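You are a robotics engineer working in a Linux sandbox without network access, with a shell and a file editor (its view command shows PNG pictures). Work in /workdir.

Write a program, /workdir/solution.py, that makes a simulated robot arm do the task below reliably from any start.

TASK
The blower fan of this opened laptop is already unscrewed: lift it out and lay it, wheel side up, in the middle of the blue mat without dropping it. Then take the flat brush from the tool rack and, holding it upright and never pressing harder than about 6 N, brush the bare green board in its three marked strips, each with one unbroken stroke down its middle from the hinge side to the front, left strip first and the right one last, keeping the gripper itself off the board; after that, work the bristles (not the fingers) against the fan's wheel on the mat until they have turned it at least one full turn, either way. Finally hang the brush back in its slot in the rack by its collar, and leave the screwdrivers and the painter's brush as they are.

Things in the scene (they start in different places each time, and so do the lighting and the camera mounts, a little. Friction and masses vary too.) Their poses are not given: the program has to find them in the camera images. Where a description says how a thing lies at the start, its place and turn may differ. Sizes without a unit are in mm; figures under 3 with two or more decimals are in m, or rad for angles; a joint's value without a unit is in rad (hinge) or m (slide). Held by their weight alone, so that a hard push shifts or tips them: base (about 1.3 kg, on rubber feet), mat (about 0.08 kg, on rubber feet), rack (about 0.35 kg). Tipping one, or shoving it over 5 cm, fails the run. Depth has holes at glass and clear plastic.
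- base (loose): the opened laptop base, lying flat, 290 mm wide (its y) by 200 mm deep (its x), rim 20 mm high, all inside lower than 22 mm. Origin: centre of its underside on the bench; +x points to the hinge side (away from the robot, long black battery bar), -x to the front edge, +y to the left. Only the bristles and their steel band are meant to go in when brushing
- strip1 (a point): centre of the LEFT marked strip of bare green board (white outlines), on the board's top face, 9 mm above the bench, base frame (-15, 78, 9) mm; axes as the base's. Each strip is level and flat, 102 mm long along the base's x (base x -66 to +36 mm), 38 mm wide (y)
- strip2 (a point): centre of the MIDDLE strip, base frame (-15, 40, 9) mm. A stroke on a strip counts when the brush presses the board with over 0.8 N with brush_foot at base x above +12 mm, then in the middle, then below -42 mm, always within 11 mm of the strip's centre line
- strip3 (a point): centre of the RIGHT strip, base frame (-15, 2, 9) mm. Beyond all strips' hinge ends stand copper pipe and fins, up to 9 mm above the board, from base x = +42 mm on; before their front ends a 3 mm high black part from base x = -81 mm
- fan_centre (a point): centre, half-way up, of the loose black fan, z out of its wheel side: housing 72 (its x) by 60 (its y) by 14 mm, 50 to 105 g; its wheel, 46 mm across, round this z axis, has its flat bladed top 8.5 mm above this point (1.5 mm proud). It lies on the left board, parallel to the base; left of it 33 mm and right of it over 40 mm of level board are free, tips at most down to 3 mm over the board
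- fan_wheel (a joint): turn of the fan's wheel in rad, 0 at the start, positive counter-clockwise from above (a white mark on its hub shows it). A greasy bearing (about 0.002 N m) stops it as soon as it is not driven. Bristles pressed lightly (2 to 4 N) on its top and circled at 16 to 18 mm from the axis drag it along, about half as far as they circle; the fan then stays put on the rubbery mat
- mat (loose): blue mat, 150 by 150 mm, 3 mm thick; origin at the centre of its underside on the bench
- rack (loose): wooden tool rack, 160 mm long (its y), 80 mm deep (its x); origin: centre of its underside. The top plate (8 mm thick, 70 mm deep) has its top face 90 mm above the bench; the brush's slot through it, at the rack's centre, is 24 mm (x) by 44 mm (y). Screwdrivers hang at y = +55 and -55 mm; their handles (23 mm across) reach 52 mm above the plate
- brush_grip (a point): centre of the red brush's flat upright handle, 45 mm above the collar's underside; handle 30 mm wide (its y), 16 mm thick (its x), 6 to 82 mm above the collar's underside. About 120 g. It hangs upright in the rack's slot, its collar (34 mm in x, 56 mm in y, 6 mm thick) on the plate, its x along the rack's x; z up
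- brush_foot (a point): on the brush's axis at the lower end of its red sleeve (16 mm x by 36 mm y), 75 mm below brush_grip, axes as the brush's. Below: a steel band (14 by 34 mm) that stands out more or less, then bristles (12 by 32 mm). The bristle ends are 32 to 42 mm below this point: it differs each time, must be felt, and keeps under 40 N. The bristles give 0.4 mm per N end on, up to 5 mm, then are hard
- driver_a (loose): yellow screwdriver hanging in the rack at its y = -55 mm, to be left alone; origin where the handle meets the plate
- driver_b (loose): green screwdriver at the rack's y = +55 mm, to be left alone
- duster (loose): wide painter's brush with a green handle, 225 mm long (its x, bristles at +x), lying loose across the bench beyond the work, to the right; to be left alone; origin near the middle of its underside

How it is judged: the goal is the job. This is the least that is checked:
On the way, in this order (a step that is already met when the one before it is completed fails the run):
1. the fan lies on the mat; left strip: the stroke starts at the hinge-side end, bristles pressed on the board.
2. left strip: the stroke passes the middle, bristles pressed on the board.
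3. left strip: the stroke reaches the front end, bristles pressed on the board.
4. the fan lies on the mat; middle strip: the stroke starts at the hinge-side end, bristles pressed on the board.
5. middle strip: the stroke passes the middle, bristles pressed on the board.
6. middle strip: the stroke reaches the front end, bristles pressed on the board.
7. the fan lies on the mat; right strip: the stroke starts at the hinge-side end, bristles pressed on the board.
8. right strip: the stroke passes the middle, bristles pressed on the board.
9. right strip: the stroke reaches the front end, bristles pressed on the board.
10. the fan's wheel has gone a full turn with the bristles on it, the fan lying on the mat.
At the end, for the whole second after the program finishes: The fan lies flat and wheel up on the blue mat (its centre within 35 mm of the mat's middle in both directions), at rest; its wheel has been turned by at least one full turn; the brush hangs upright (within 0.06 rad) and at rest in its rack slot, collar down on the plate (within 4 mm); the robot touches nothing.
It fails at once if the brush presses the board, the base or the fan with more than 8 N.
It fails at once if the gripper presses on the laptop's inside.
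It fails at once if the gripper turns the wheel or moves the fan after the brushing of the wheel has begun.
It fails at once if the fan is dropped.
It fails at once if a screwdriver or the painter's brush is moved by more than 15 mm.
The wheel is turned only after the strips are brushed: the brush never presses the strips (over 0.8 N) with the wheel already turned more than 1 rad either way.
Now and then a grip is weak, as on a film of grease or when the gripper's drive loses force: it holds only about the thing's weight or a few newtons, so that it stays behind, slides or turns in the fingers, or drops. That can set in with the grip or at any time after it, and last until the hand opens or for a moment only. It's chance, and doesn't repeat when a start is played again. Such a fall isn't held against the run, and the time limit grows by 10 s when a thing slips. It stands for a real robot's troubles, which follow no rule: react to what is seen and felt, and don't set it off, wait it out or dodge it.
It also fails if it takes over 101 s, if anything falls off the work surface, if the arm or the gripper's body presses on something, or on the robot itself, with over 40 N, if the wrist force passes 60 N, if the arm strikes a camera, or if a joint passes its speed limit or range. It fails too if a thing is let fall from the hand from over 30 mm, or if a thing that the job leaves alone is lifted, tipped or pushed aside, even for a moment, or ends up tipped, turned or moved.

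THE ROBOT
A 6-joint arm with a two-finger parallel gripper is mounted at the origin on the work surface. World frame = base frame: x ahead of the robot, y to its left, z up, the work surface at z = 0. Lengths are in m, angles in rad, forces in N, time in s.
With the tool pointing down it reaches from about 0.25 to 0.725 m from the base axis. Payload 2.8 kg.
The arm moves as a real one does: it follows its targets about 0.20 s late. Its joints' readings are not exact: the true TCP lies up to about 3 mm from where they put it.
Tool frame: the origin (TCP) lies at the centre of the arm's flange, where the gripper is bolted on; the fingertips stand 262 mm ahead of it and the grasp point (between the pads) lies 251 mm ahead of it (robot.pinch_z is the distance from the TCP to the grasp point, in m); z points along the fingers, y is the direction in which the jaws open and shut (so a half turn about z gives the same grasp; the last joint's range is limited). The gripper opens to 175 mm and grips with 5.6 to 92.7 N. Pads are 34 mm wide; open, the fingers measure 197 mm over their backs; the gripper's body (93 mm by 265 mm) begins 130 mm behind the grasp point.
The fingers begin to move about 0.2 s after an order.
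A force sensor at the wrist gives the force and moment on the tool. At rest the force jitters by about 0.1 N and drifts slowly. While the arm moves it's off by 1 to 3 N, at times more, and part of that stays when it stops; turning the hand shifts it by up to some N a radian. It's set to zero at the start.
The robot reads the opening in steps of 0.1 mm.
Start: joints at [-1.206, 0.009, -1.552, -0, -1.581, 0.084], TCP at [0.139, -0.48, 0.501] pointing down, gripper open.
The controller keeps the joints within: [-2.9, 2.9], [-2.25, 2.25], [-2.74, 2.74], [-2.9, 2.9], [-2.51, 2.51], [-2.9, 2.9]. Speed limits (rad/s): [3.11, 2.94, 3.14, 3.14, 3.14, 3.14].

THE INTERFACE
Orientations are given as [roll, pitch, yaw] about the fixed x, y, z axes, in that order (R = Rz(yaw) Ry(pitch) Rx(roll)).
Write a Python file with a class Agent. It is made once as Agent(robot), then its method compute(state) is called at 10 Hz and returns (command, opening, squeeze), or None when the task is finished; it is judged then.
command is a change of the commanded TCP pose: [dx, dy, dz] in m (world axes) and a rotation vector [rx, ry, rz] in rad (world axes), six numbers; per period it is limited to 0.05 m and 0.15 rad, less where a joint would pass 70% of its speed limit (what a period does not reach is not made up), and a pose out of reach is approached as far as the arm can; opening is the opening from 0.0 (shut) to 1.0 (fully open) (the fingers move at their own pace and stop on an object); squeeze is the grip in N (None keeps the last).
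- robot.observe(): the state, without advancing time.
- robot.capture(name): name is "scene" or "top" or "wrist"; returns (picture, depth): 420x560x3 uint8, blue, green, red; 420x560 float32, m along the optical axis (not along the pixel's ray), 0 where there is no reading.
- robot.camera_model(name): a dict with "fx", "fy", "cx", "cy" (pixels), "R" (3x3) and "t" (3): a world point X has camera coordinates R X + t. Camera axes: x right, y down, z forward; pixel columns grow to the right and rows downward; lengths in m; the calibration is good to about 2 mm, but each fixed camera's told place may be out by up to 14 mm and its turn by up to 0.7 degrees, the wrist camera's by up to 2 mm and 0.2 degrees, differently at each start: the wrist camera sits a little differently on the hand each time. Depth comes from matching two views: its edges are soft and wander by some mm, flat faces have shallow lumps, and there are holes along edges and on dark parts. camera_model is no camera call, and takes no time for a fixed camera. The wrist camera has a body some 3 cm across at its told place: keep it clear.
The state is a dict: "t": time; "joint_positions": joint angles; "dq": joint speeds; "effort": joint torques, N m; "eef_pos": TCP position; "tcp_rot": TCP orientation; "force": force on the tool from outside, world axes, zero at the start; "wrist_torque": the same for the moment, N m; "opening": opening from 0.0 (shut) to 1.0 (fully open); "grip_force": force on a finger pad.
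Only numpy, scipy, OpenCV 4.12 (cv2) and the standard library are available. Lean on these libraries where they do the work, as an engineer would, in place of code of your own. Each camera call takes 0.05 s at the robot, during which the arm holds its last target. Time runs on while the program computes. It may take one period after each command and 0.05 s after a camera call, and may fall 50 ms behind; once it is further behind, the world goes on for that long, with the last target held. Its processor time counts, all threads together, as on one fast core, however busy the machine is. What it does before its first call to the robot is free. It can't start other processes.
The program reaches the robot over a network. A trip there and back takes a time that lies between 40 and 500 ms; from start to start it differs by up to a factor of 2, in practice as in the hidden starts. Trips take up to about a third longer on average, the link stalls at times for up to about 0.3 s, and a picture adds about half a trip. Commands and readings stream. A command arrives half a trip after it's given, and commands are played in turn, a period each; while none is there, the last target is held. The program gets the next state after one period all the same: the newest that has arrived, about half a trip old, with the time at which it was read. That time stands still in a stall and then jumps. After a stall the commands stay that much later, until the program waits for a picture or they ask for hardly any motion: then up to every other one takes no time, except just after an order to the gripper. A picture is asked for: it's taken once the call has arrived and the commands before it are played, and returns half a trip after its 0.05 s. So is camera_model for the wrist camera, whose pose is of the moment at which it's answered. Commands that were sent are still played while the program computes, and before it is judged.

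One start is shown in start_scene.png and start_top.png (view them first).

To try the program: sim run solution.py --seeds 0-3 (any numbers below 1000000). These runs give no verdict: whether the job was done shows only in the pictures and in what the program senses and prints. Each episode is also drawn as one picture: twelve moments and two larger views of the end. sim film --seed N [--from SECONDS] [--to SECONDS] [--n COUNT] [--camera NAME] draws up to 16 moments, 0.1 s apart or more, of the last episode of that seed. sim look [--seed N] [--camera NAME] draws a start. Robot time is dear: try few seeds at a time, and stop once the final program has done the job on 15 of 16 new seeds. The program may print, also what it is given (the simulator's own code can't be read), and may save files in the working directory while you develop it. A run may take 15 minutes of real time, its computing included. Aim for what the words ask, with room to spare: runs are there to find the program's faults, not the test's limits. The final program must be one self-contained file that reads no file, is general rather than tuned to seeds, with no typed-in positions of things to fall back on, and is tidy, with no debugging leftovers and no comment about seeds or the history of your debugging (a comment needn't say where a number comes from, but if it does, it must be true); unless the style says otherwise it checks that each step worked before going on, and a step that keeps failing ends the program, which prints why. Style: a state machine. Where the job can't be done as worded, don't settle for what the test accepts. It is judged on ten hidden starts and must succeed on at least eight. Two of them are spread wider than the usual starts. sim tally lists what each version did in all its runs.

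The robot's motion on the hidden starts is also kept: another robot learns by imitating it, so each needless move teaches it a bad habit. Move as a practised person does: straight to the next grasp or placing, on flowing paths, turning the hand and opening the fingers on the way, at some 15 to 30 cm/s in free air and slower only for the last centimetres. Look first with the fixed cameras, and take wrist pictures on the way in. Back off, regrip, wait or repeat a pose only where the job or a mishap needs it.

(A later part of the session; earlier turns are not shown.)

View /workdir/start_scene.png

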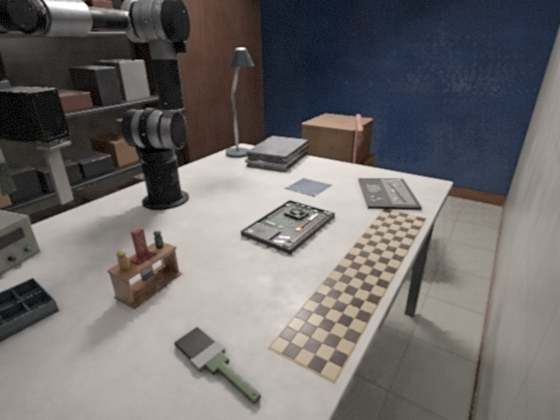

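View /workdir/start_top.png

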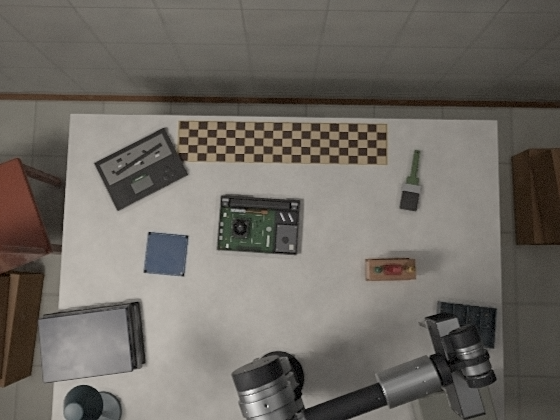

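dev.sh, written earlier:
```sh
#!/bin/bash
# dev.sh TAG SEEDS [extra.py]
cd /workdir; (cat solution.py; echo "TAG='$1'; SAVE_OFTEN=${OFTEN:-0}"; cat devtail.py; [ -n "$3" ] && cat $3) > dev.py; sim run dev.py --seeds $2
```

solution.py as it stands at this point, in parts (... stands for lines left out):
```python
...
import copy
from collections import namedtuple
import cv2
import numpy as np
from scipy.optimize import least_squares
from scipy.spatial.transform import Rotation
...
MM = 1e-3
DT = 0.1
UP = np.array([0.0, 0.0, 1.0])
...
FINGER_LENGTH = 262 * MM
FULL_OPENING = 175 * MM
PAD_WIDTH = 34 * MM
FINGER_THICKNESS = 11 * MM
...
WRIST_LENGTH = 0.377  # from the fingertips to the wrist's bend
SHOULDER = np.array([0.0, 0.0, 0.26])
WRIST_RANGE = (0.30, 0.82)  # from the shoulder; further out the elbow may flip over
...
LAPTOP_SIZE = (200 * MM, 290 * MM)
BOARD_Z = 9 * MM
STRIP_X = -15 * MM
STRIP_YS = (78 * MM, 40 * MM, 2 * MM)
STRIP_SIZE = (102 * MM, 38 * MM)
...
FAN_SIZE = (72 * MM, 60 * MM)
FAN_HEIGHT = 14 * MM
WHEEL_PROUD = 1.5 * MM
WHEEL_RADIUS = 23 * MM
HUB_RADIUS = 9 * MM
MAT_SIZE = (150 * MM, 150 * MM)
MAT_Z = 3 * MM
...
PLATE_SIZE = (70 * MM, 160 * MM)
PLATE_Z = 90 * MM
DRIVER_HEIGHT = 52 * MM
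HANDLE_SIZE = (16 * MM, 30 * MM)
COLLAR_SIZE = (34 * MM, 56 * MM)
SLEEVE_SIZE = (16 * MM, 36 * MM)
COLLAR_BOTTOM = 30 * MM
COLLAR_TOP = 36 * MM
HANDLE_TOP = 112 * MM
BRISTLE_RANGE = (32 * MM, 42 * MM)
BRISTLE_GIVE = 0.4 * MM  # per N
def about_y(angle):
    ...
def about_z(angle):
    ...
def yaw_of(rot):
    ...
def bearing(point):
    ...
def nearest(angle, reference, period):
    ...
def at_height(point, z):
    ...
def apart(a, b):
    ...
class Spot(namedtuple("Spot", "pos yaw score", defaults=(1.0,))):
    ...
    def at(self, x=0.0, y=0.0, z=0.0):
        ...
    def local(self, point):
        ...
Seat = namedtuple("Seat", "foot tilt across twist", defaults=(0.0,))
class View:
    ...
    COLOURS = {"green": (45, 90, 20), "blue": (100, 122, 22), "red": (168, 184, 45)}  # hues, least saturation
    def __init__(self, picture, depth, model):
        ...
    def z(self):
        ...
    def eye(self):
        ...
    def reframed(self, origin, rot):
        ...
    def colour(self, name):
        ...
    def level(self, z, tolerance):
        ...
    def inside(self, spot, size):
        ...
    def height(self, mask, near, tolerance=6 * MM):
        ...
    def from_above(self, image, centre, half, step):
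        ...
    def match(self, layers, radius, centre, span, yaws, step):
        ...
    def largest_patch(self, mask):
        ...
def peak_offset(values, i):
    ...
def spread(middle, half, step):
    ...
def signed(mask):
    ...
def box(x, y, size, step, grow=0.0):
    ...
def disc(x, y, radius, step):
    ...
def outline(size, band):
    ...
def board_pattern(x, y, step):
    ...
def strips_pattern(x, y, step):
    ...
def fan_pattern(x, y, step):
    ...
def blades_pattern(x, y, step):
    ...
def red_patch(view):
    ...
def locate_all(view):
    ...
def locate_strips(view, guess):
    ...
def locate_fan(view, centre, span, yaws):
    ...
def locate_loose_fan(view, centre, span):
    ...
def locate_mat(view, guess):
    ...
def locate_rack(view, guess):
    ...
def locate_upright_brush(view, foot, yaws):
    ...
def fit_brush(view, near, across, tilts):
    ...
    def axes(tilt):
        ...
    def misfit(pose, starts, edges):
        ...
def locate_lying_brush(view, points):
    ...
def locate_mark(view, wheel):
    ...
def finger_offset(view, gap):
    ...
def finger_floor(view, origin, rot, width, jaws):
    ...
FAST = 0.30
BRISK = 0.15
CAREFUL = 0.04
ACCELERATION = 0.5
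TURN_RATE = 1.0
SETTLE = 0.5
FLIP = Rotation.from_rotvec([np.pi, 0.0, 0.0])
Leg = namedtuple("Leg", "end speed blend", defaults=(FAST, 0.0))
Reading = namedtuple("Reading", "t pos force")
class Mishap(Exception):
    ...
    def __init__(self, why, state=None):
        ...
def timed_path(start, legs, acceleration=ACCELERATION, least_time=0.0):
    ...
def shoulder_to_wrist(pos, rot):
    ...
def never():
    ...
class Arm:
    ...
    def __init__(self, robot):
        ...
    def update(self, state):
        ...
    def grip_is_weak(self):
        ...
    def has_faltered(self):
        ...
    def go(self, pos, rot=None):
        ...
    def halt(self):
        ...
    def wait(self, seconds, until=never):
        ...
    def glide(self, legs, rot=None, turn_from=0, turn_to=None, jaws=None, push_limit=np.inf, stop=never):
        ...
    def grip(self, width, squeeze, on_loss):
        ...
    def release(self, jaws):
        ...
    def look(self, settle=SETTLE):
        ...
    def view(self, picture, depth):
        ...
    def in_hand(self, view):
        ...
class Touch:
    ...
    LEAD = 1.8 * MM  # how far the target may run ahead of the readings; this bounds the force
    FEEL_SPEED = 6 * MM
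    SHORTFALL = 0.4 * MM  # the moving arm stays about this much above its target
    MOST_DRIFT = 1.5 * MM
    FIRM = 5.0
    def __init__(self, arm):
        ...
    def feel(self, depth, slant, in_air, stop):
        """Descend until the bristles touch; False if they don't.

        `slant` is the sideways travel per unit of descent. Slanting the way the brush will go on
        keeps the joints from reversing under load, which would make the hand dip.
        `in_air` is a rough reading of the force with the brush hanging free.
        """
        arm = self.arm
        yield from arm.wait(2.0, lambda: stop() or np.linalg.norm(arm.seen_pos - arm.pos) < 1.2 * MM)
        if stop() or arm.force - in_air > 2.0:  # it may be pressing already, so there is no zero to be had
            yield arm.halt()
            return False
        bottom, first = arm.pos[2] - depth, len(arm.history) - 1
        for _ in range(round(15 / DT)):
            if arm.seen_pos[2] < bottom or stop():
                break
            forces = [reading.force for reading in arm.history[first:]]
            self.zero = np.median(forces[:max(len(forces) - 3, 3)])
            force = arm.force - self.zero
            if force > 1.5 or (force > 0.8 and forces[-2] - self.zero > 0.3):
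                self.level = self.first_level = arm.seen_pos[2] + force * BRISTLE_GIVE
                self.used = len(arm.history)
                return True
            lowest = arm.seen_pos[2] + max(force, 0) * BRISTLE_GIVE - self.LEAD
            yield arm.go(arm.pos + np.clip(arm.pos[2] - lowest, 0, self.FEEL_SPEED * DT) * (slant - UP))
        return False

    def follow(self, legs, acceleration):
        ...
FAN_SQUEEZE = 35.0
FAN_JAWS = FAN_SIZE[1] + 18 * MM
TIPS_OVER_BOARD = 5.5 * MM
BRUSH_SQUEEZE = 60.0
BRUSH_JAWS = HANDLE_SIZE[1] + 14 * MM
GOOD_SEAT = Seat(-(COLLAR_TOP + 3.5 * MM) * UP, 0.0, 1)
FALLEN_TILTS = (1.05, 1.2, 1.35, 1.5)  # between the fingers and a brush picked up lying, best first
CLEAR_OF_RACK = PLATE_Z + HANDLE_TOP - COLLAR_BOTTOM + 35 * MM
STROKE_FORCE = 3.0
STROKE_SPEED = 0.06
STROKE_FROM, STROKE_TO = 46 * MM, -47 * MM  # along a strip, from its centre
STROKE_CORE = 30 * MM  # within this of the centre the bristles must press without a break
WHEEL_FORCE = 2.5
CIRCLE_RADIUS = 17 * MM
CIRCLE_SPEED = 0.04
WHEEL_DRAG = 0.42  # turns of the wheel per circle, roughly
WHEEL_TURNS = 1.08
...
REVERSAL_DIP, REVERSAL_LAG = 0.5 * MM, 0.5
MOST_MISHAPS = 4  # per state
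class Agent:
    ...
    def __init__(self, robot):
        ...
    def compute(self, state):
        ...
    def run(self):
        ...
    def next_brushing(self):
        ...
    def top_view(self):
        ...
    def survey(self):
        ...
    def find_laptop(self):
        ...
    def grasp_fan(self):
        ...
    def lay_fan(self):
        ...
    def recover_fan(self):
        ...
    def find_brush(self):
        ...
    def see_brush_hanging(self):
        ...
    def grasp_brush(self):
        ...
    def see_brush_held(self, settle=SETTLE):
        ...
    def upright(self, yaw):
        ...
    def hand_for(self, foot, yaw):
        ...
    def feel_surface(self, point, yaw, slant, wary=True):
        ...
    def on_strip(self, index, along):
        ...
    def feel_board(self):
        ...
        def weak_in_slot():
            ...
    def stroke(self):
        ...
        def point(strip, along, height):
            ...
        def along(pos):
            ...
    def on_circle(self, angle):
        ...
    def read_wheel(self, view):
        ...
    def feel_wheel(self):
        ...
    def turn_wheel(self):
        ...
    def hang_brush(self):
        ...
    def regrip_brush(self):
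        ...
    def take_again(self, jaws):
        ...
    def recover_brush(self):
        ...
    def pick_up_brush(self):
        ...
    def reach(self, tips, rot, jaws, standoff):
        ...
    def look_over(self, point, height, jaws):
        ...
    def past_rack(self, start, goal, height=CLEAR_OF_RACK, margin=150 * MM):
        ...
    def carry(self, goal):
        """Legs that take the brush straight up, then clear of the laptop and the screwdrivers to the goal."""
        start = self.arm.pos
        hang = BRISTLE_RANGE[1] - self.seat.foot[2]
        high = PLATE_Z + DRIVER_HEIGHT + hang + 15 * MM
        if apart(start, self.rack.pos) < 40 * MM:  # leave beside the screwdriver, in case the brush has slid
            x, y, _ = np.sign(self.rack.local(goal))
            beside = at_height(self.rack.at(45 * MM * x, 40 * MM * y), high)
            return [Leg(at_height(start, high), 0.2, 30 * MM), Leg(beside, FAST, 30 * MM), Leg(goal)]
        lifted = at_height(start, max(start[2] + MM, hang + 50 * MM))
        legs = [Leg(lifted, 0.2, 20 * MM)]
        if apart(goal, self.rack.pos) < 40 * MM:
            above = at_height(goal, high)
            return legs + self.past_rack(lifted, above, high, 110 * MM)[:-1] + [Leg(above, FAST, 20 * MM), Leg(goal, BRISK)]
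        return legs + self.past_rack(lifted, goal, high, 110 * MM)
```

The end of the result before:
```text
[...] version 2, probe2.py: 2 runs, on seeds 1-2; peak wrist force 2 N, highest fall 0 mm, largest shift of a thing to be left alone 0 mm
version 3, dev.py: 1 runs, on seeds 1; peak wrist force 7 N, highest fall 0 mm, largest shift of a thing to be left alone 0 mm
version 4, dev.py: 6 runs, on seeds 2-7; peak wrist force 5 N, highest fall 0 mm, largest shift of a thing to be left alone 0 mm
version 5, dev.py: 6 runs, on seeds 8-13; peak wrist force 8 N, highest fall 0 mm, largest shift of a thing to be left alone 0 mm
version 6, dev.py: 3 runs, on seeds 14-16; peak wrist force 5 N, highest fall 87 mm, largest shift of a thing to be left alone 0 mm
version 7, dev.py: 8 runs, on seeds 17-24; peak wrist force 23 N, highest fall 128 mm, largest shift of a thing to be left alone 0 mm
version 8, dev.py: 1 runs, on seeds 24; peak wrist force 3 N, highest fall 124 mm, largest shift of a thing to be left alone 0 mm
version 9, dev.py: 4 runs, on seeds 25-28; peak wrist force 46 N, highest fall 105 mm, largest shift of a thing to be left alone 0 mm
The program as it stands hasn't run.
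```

```bash
cd /workdir && sed -n 1047,1095p solution.py; cat ed.py; python3 -m pyflakes solution.py 2>&1 | head
```

```text
    def turn_wheel(self):
        circles = int(np.ceil((WHEEL_TURNS - self.turned) / WHEEL_DRAG))
        legs = []
        for angle in np.linspace(0, 2 * np.pi * circles, 18 * circles + 1)[1:]:
            point = self.on_circle(angle)
            past_outermost = self.sense * (bearing(point - self.fan.pos) - bearing(self.fan.pos))
            height = -WHEEL_FORCE * BRISTLE_GIVE + REVERSAL_DIP * np.cos(past_outermost - REVERSAL_LAG) ** 9
            legs.append(Leg(at_height(self.hand_for(point, self.strips.yaw), height), CIRCLE_SPEED, 3 * MM))
        done = yield from self.touch.follow(legs, 0.1)
        self.circled += done * circles
        if done < 1:
            raise Mishap("the brush is slipping", self.regrip_brush)
        view, firm = yield from self.see_brush_held()
        before, seen = self.turned, self.read_wheel(view)
        if not firm and self.turned < WHEEL_TURNS:
            raise Mishap("the brush is not held firmly", self.regrip_brush)
        if not seen:
            raise Mishap("the fan's wheel is not seen", self.feel_wheel)
        if self.turned - before < 0.1 * circles:
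            raise Mishap("the wheel does not follow the bristles", self.feel_wheel)
        return self.turn_wheel if self.turned < WHEEL_TURNS else self.hang_brush

    # ---- putting the brush back

    def hang_brush(self):
        arm, yaw = self.arm, self.rack.yaw
        if apart(arm.pos, self.rack.pos) > 15 * MM:
            over = self.hand_for(self.rack.at(z=BRISTLE_RANGE[1] + 25 * MM), yaw)
            yield from arm.glide(self.carry(over), self.upright(yaw), turn_from=1)
        view, _ = yield from self.see_brush_held()
        rack = locate_rack(view, self.rack)
        if rack.score > 0.4 and apart(rack.pos, self.rack.pos) > 2 * MM:
            self.rack, yaw = rack, rack.yaw
        seat = self.hand_for(self.rack.at(z=-COLLAR_BOTTOM), yaw)
        legs = [Leg(at_height(seat, max(min(arm.pos[2] - 10 * MM, seat[2] + 82 * MM), seat[2] + 9 * MM)), BRISK, 4 * MM),
                Leg(seat + 8 * MM * UP, 0.1), Leg(seat, CAREFUL / 2)]
        pushed = not (yield from arm.glide(legs, self.upright(yaw), turn_to=1, push_limit=6.0))
        if pushed and arm.pos[2] > seat[2] + 4 * MM:
            yield from arm.glide([Leg(arm.pos + 10 * MM * UP, BRISK)])
            raise Mishap("the brush does not go into the slot", self.hang_brush)
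        yield from arm.wait(0.2)
        if self.turned < WHEEL_TURNS:
            return (yield from self.take_again(BRUSH_JAWS))
        yield from arm.release(BRUSH_JAWS)
        yield from arm.glide([Leg(at_height(arm.pos, CLEAR_OF_RACK))])
        if not (yield from self.see_brush_hanging()):
            raise Mishap("the brush does not hang in its slot", self.recover_brush)
        return None

class Ed:
    def __init__(s,f='/workdir/solution.py'): s.f=f; s.s=open(f).read()
    def __call__(s,a,b):
        assert s.s.count(a)==1,(s.s.count(a),a)
        s.s=s.s.replace(a,b); open(s.f,'w').write(s.s)
```

```bash
cd /workdir && cat > e1.py <<'EOF'
from ed import Ed
R=Ed()
R('''        legs = [Leg(at_height(seat, max(min(arm.pos[2] - 10 * MM, seat[2] + 82 * MM), seat[2] + 9 * MM)), BRISK, 4 * MM),
                Leg(seat + 8 * MM * UP, 0.1), Leg(seat, CAREFUL / 2)]
''','''        entry = at_height(seat, np.clip(arm.pos[2] - 10 * MM, seat[2] + 9 * MM, seat[2] + 82 * MM))
        legs = [Leg(entry, BRISK, 4 * MM), Leg(seat + 8 * MM * UP, 0.1)] if arm.pos[2] > entry[2] else []
        legs.append(Leg(seat, CAREFUL / 2))
''')
R('''            return legs + self.past_rack(lifted, above, high, 110 * MM)[:-1] + [Leg(above, FAST, 20 * MM), Leg(goal, BRISK)]
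''','''            legs += self.past_rack(lifted, above, high, 110 * MM)[:-1]
            return legs + [Leg(above, FAST, 20 * MM), Leg(goal, BRISK)]
''')
R('''(slant - UP))
        return False
''','''(slant - UP))
        yield arm.halt()
        return False
''')
EOF
python3 e1.py; awk 'length>120' solution.py; python3 - <<'EOF'
import ast,re
s=open('/workdir/solution.py').read(); t=ast.parse(s)
names=set()
for n in ast.walk(t):
    if isinstance(n,(ast.FunctionDef,ast.ClassDef)): names.add(n.name)
    if isinstance(n,ast.Name) and isinstance(n.ctx,ast.Store): names.add(n.id)
    if isinstance(n,ast.Attribute) and isinstance(n.ctx,ast.Store): names.add(n.attr)
print([n for n in names if len(re.findall(r'\b'+n+r'\b',s))<2])
EOF
(echo "INJ=[('feel_board',1.5,'drop',3)]"; cat inj.py) > i1.py; OFTEN=1 ./dev.sh i 26 i1.py
(echo "INJ=[('feel_board',3.3,'drop',2)]"; cat inj.py) > i1.py; OFTEN=1 ./dev.sh j 28 i1.py; python3 summ.py d/i_* d/j_*
```

```text
['Agent', 'compute']
seed 26: ran (79.69 s, 0.54 s of it while the program computed)
  peaks (forces smoothed over 0.04 s; joint_speed as a share of its limit): {'wrist_N': 3.72, 'joint_speed': 0.33}
  printed:
    inject ('feel_board', 1.5, 'drop', 3)
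    LOG /workdir/d/i_2275158.pkl
    18.4 s: in feel_board: the load has left the fingers; going to recover_brush
    78.3 s: done; the wheel has made 1.19 turns
    0.1:find_laptop 4.0:grasp_fan 6.2:lay_fan 10.1:find_brush 13.9:grasp_brush 16.1:feel_board 18.4:recover_brush 20.4:pick_up_brush 29.1:regrip_brush 39.0:feel_board 46.5:stroke 56.2:feel_wheel 61.3:turn_wheel 70.1:hang_brush 78.0:end
seed 26 drawn, picture: /workdir/pics/film_36_26.png
1 run
seed 28: ran (62.97 s, 0.66 s of it while the program computed)
  peaks (forces smoothed over 0.04 s; joint_speed as a share of its limit): {'wrist_N': 5.63, 'joint_speed': 0.26}
  printed:
    inject ('feel_board', 3.3, 'drop', 2)
    LOG /workdir/d/j_2343151.pkl
    20.6 s: in feel_board: the board is not felt; going to regrip_brush
    61.6 s: done; the wheel has made 1.40 turns
    0.1:find_laptop 4.1:grasp_fan 6.3:lay_fan 10.3:find_brush 14.4:grasp_brush 16.6:feel_board 20.6:regrip_brush 26.6:feel_board 29.7:stroke 39.4:feel_wheel 44.2:turn_wheel 53.0:hang_brush 61.3:end
seed 28 drawn, picture: /workdir/pics/film_37_28.png
1 run
== d/i_2275158.pkl end 78.0
   strips:0.90 fan:0.87 mat:0.72 fan:0.72 fan:0.90 rack:0.89 upright_brush:0.83 fan:0.82 fan:0.60 rack:0.71 rack:0.75 upright_brush:0.81
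   held [((-47.1, -2.3), 1.687), ((-80.6, -2.1), 1.5), ((-80.6, -2.0), 1.5), ((-0.6, -42.5), -0.0), ((-0.7, -42.4), 0.0), ((-0.8, -42.5), 0.0), ((-0.8, -42.2), 0.0)]
   marks [0.06, -1.12] fing [array([-0.9271, -0.3481,  0.    ])]
   no press
   stroke x 27..-57 y 78.0..78.2  F min 2.3 mean 2.9 max 3.6
   stroke x 27..-59 y 38.8..40.0  F min 2.5 mean 3.0 max 3.6
   stroke x 27..-57 y 0.5..2.0  F min 2.2 mean 2.8 max 3.7
   wheel F min 1.2 mean 2.9 max 4.2
   grip [(6.2, 35, 59.8), (10.1, 0, 69.9), (16.1, 60, 29.6), (18.0, 0, 31.6), (23.4, 60, 29.8), (35.7, 0, 41.7), (39.0, 60, 29.6), (76.5, 0, 41.4)]
== d/j_2343151.pkl end 61.3
   strips:0.88 fan:0.89 mat:0.68 fan:0.73 fan:0.91 rack:0.83 upright_brush:0.82 fan:0.79 fan:0.61 rack:0.71 rack:0.76 upright_brush:0.79
   held [((-1.2, -39.6), -0.0), ((1.2, -64.2), -0.0), ((1.1, -63.8), 0.0), ((0.1, -43.1), -0.0), ((0.1, -43.0), -0.0), ((0.2, -43.1), -0.0), ((0.3, -43.1), -0.0)]
   marks [-0.1, -2.58] fing [array([1.7155, 0.1696, 0.    ])]
   stroke x 30..-52 y 77.1..78.2  F min 1.8 mean 2.8 max 4.6
   stroke x 27..-57 y 38.8..40.2  F min 2.1 mean 2.9 max 3.4
   stroke x 27..-56 y 0.8..2.2  F min 2.5 mean 3.0 max 3.6
   wheel F min 1.8 mean 2.8 max 4.3
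   grip [(6.3, 35, 59.8), (10.3, 0, 71.2), (16.6, 60, 29.6), (20.5, 0, 32.5), (20.7, 60, 29.6), (20.9, 19, 29.9), (25.2, 0, 47.4), (26.6, 60, 29.8), (59.8, 0, 38.8)]
```

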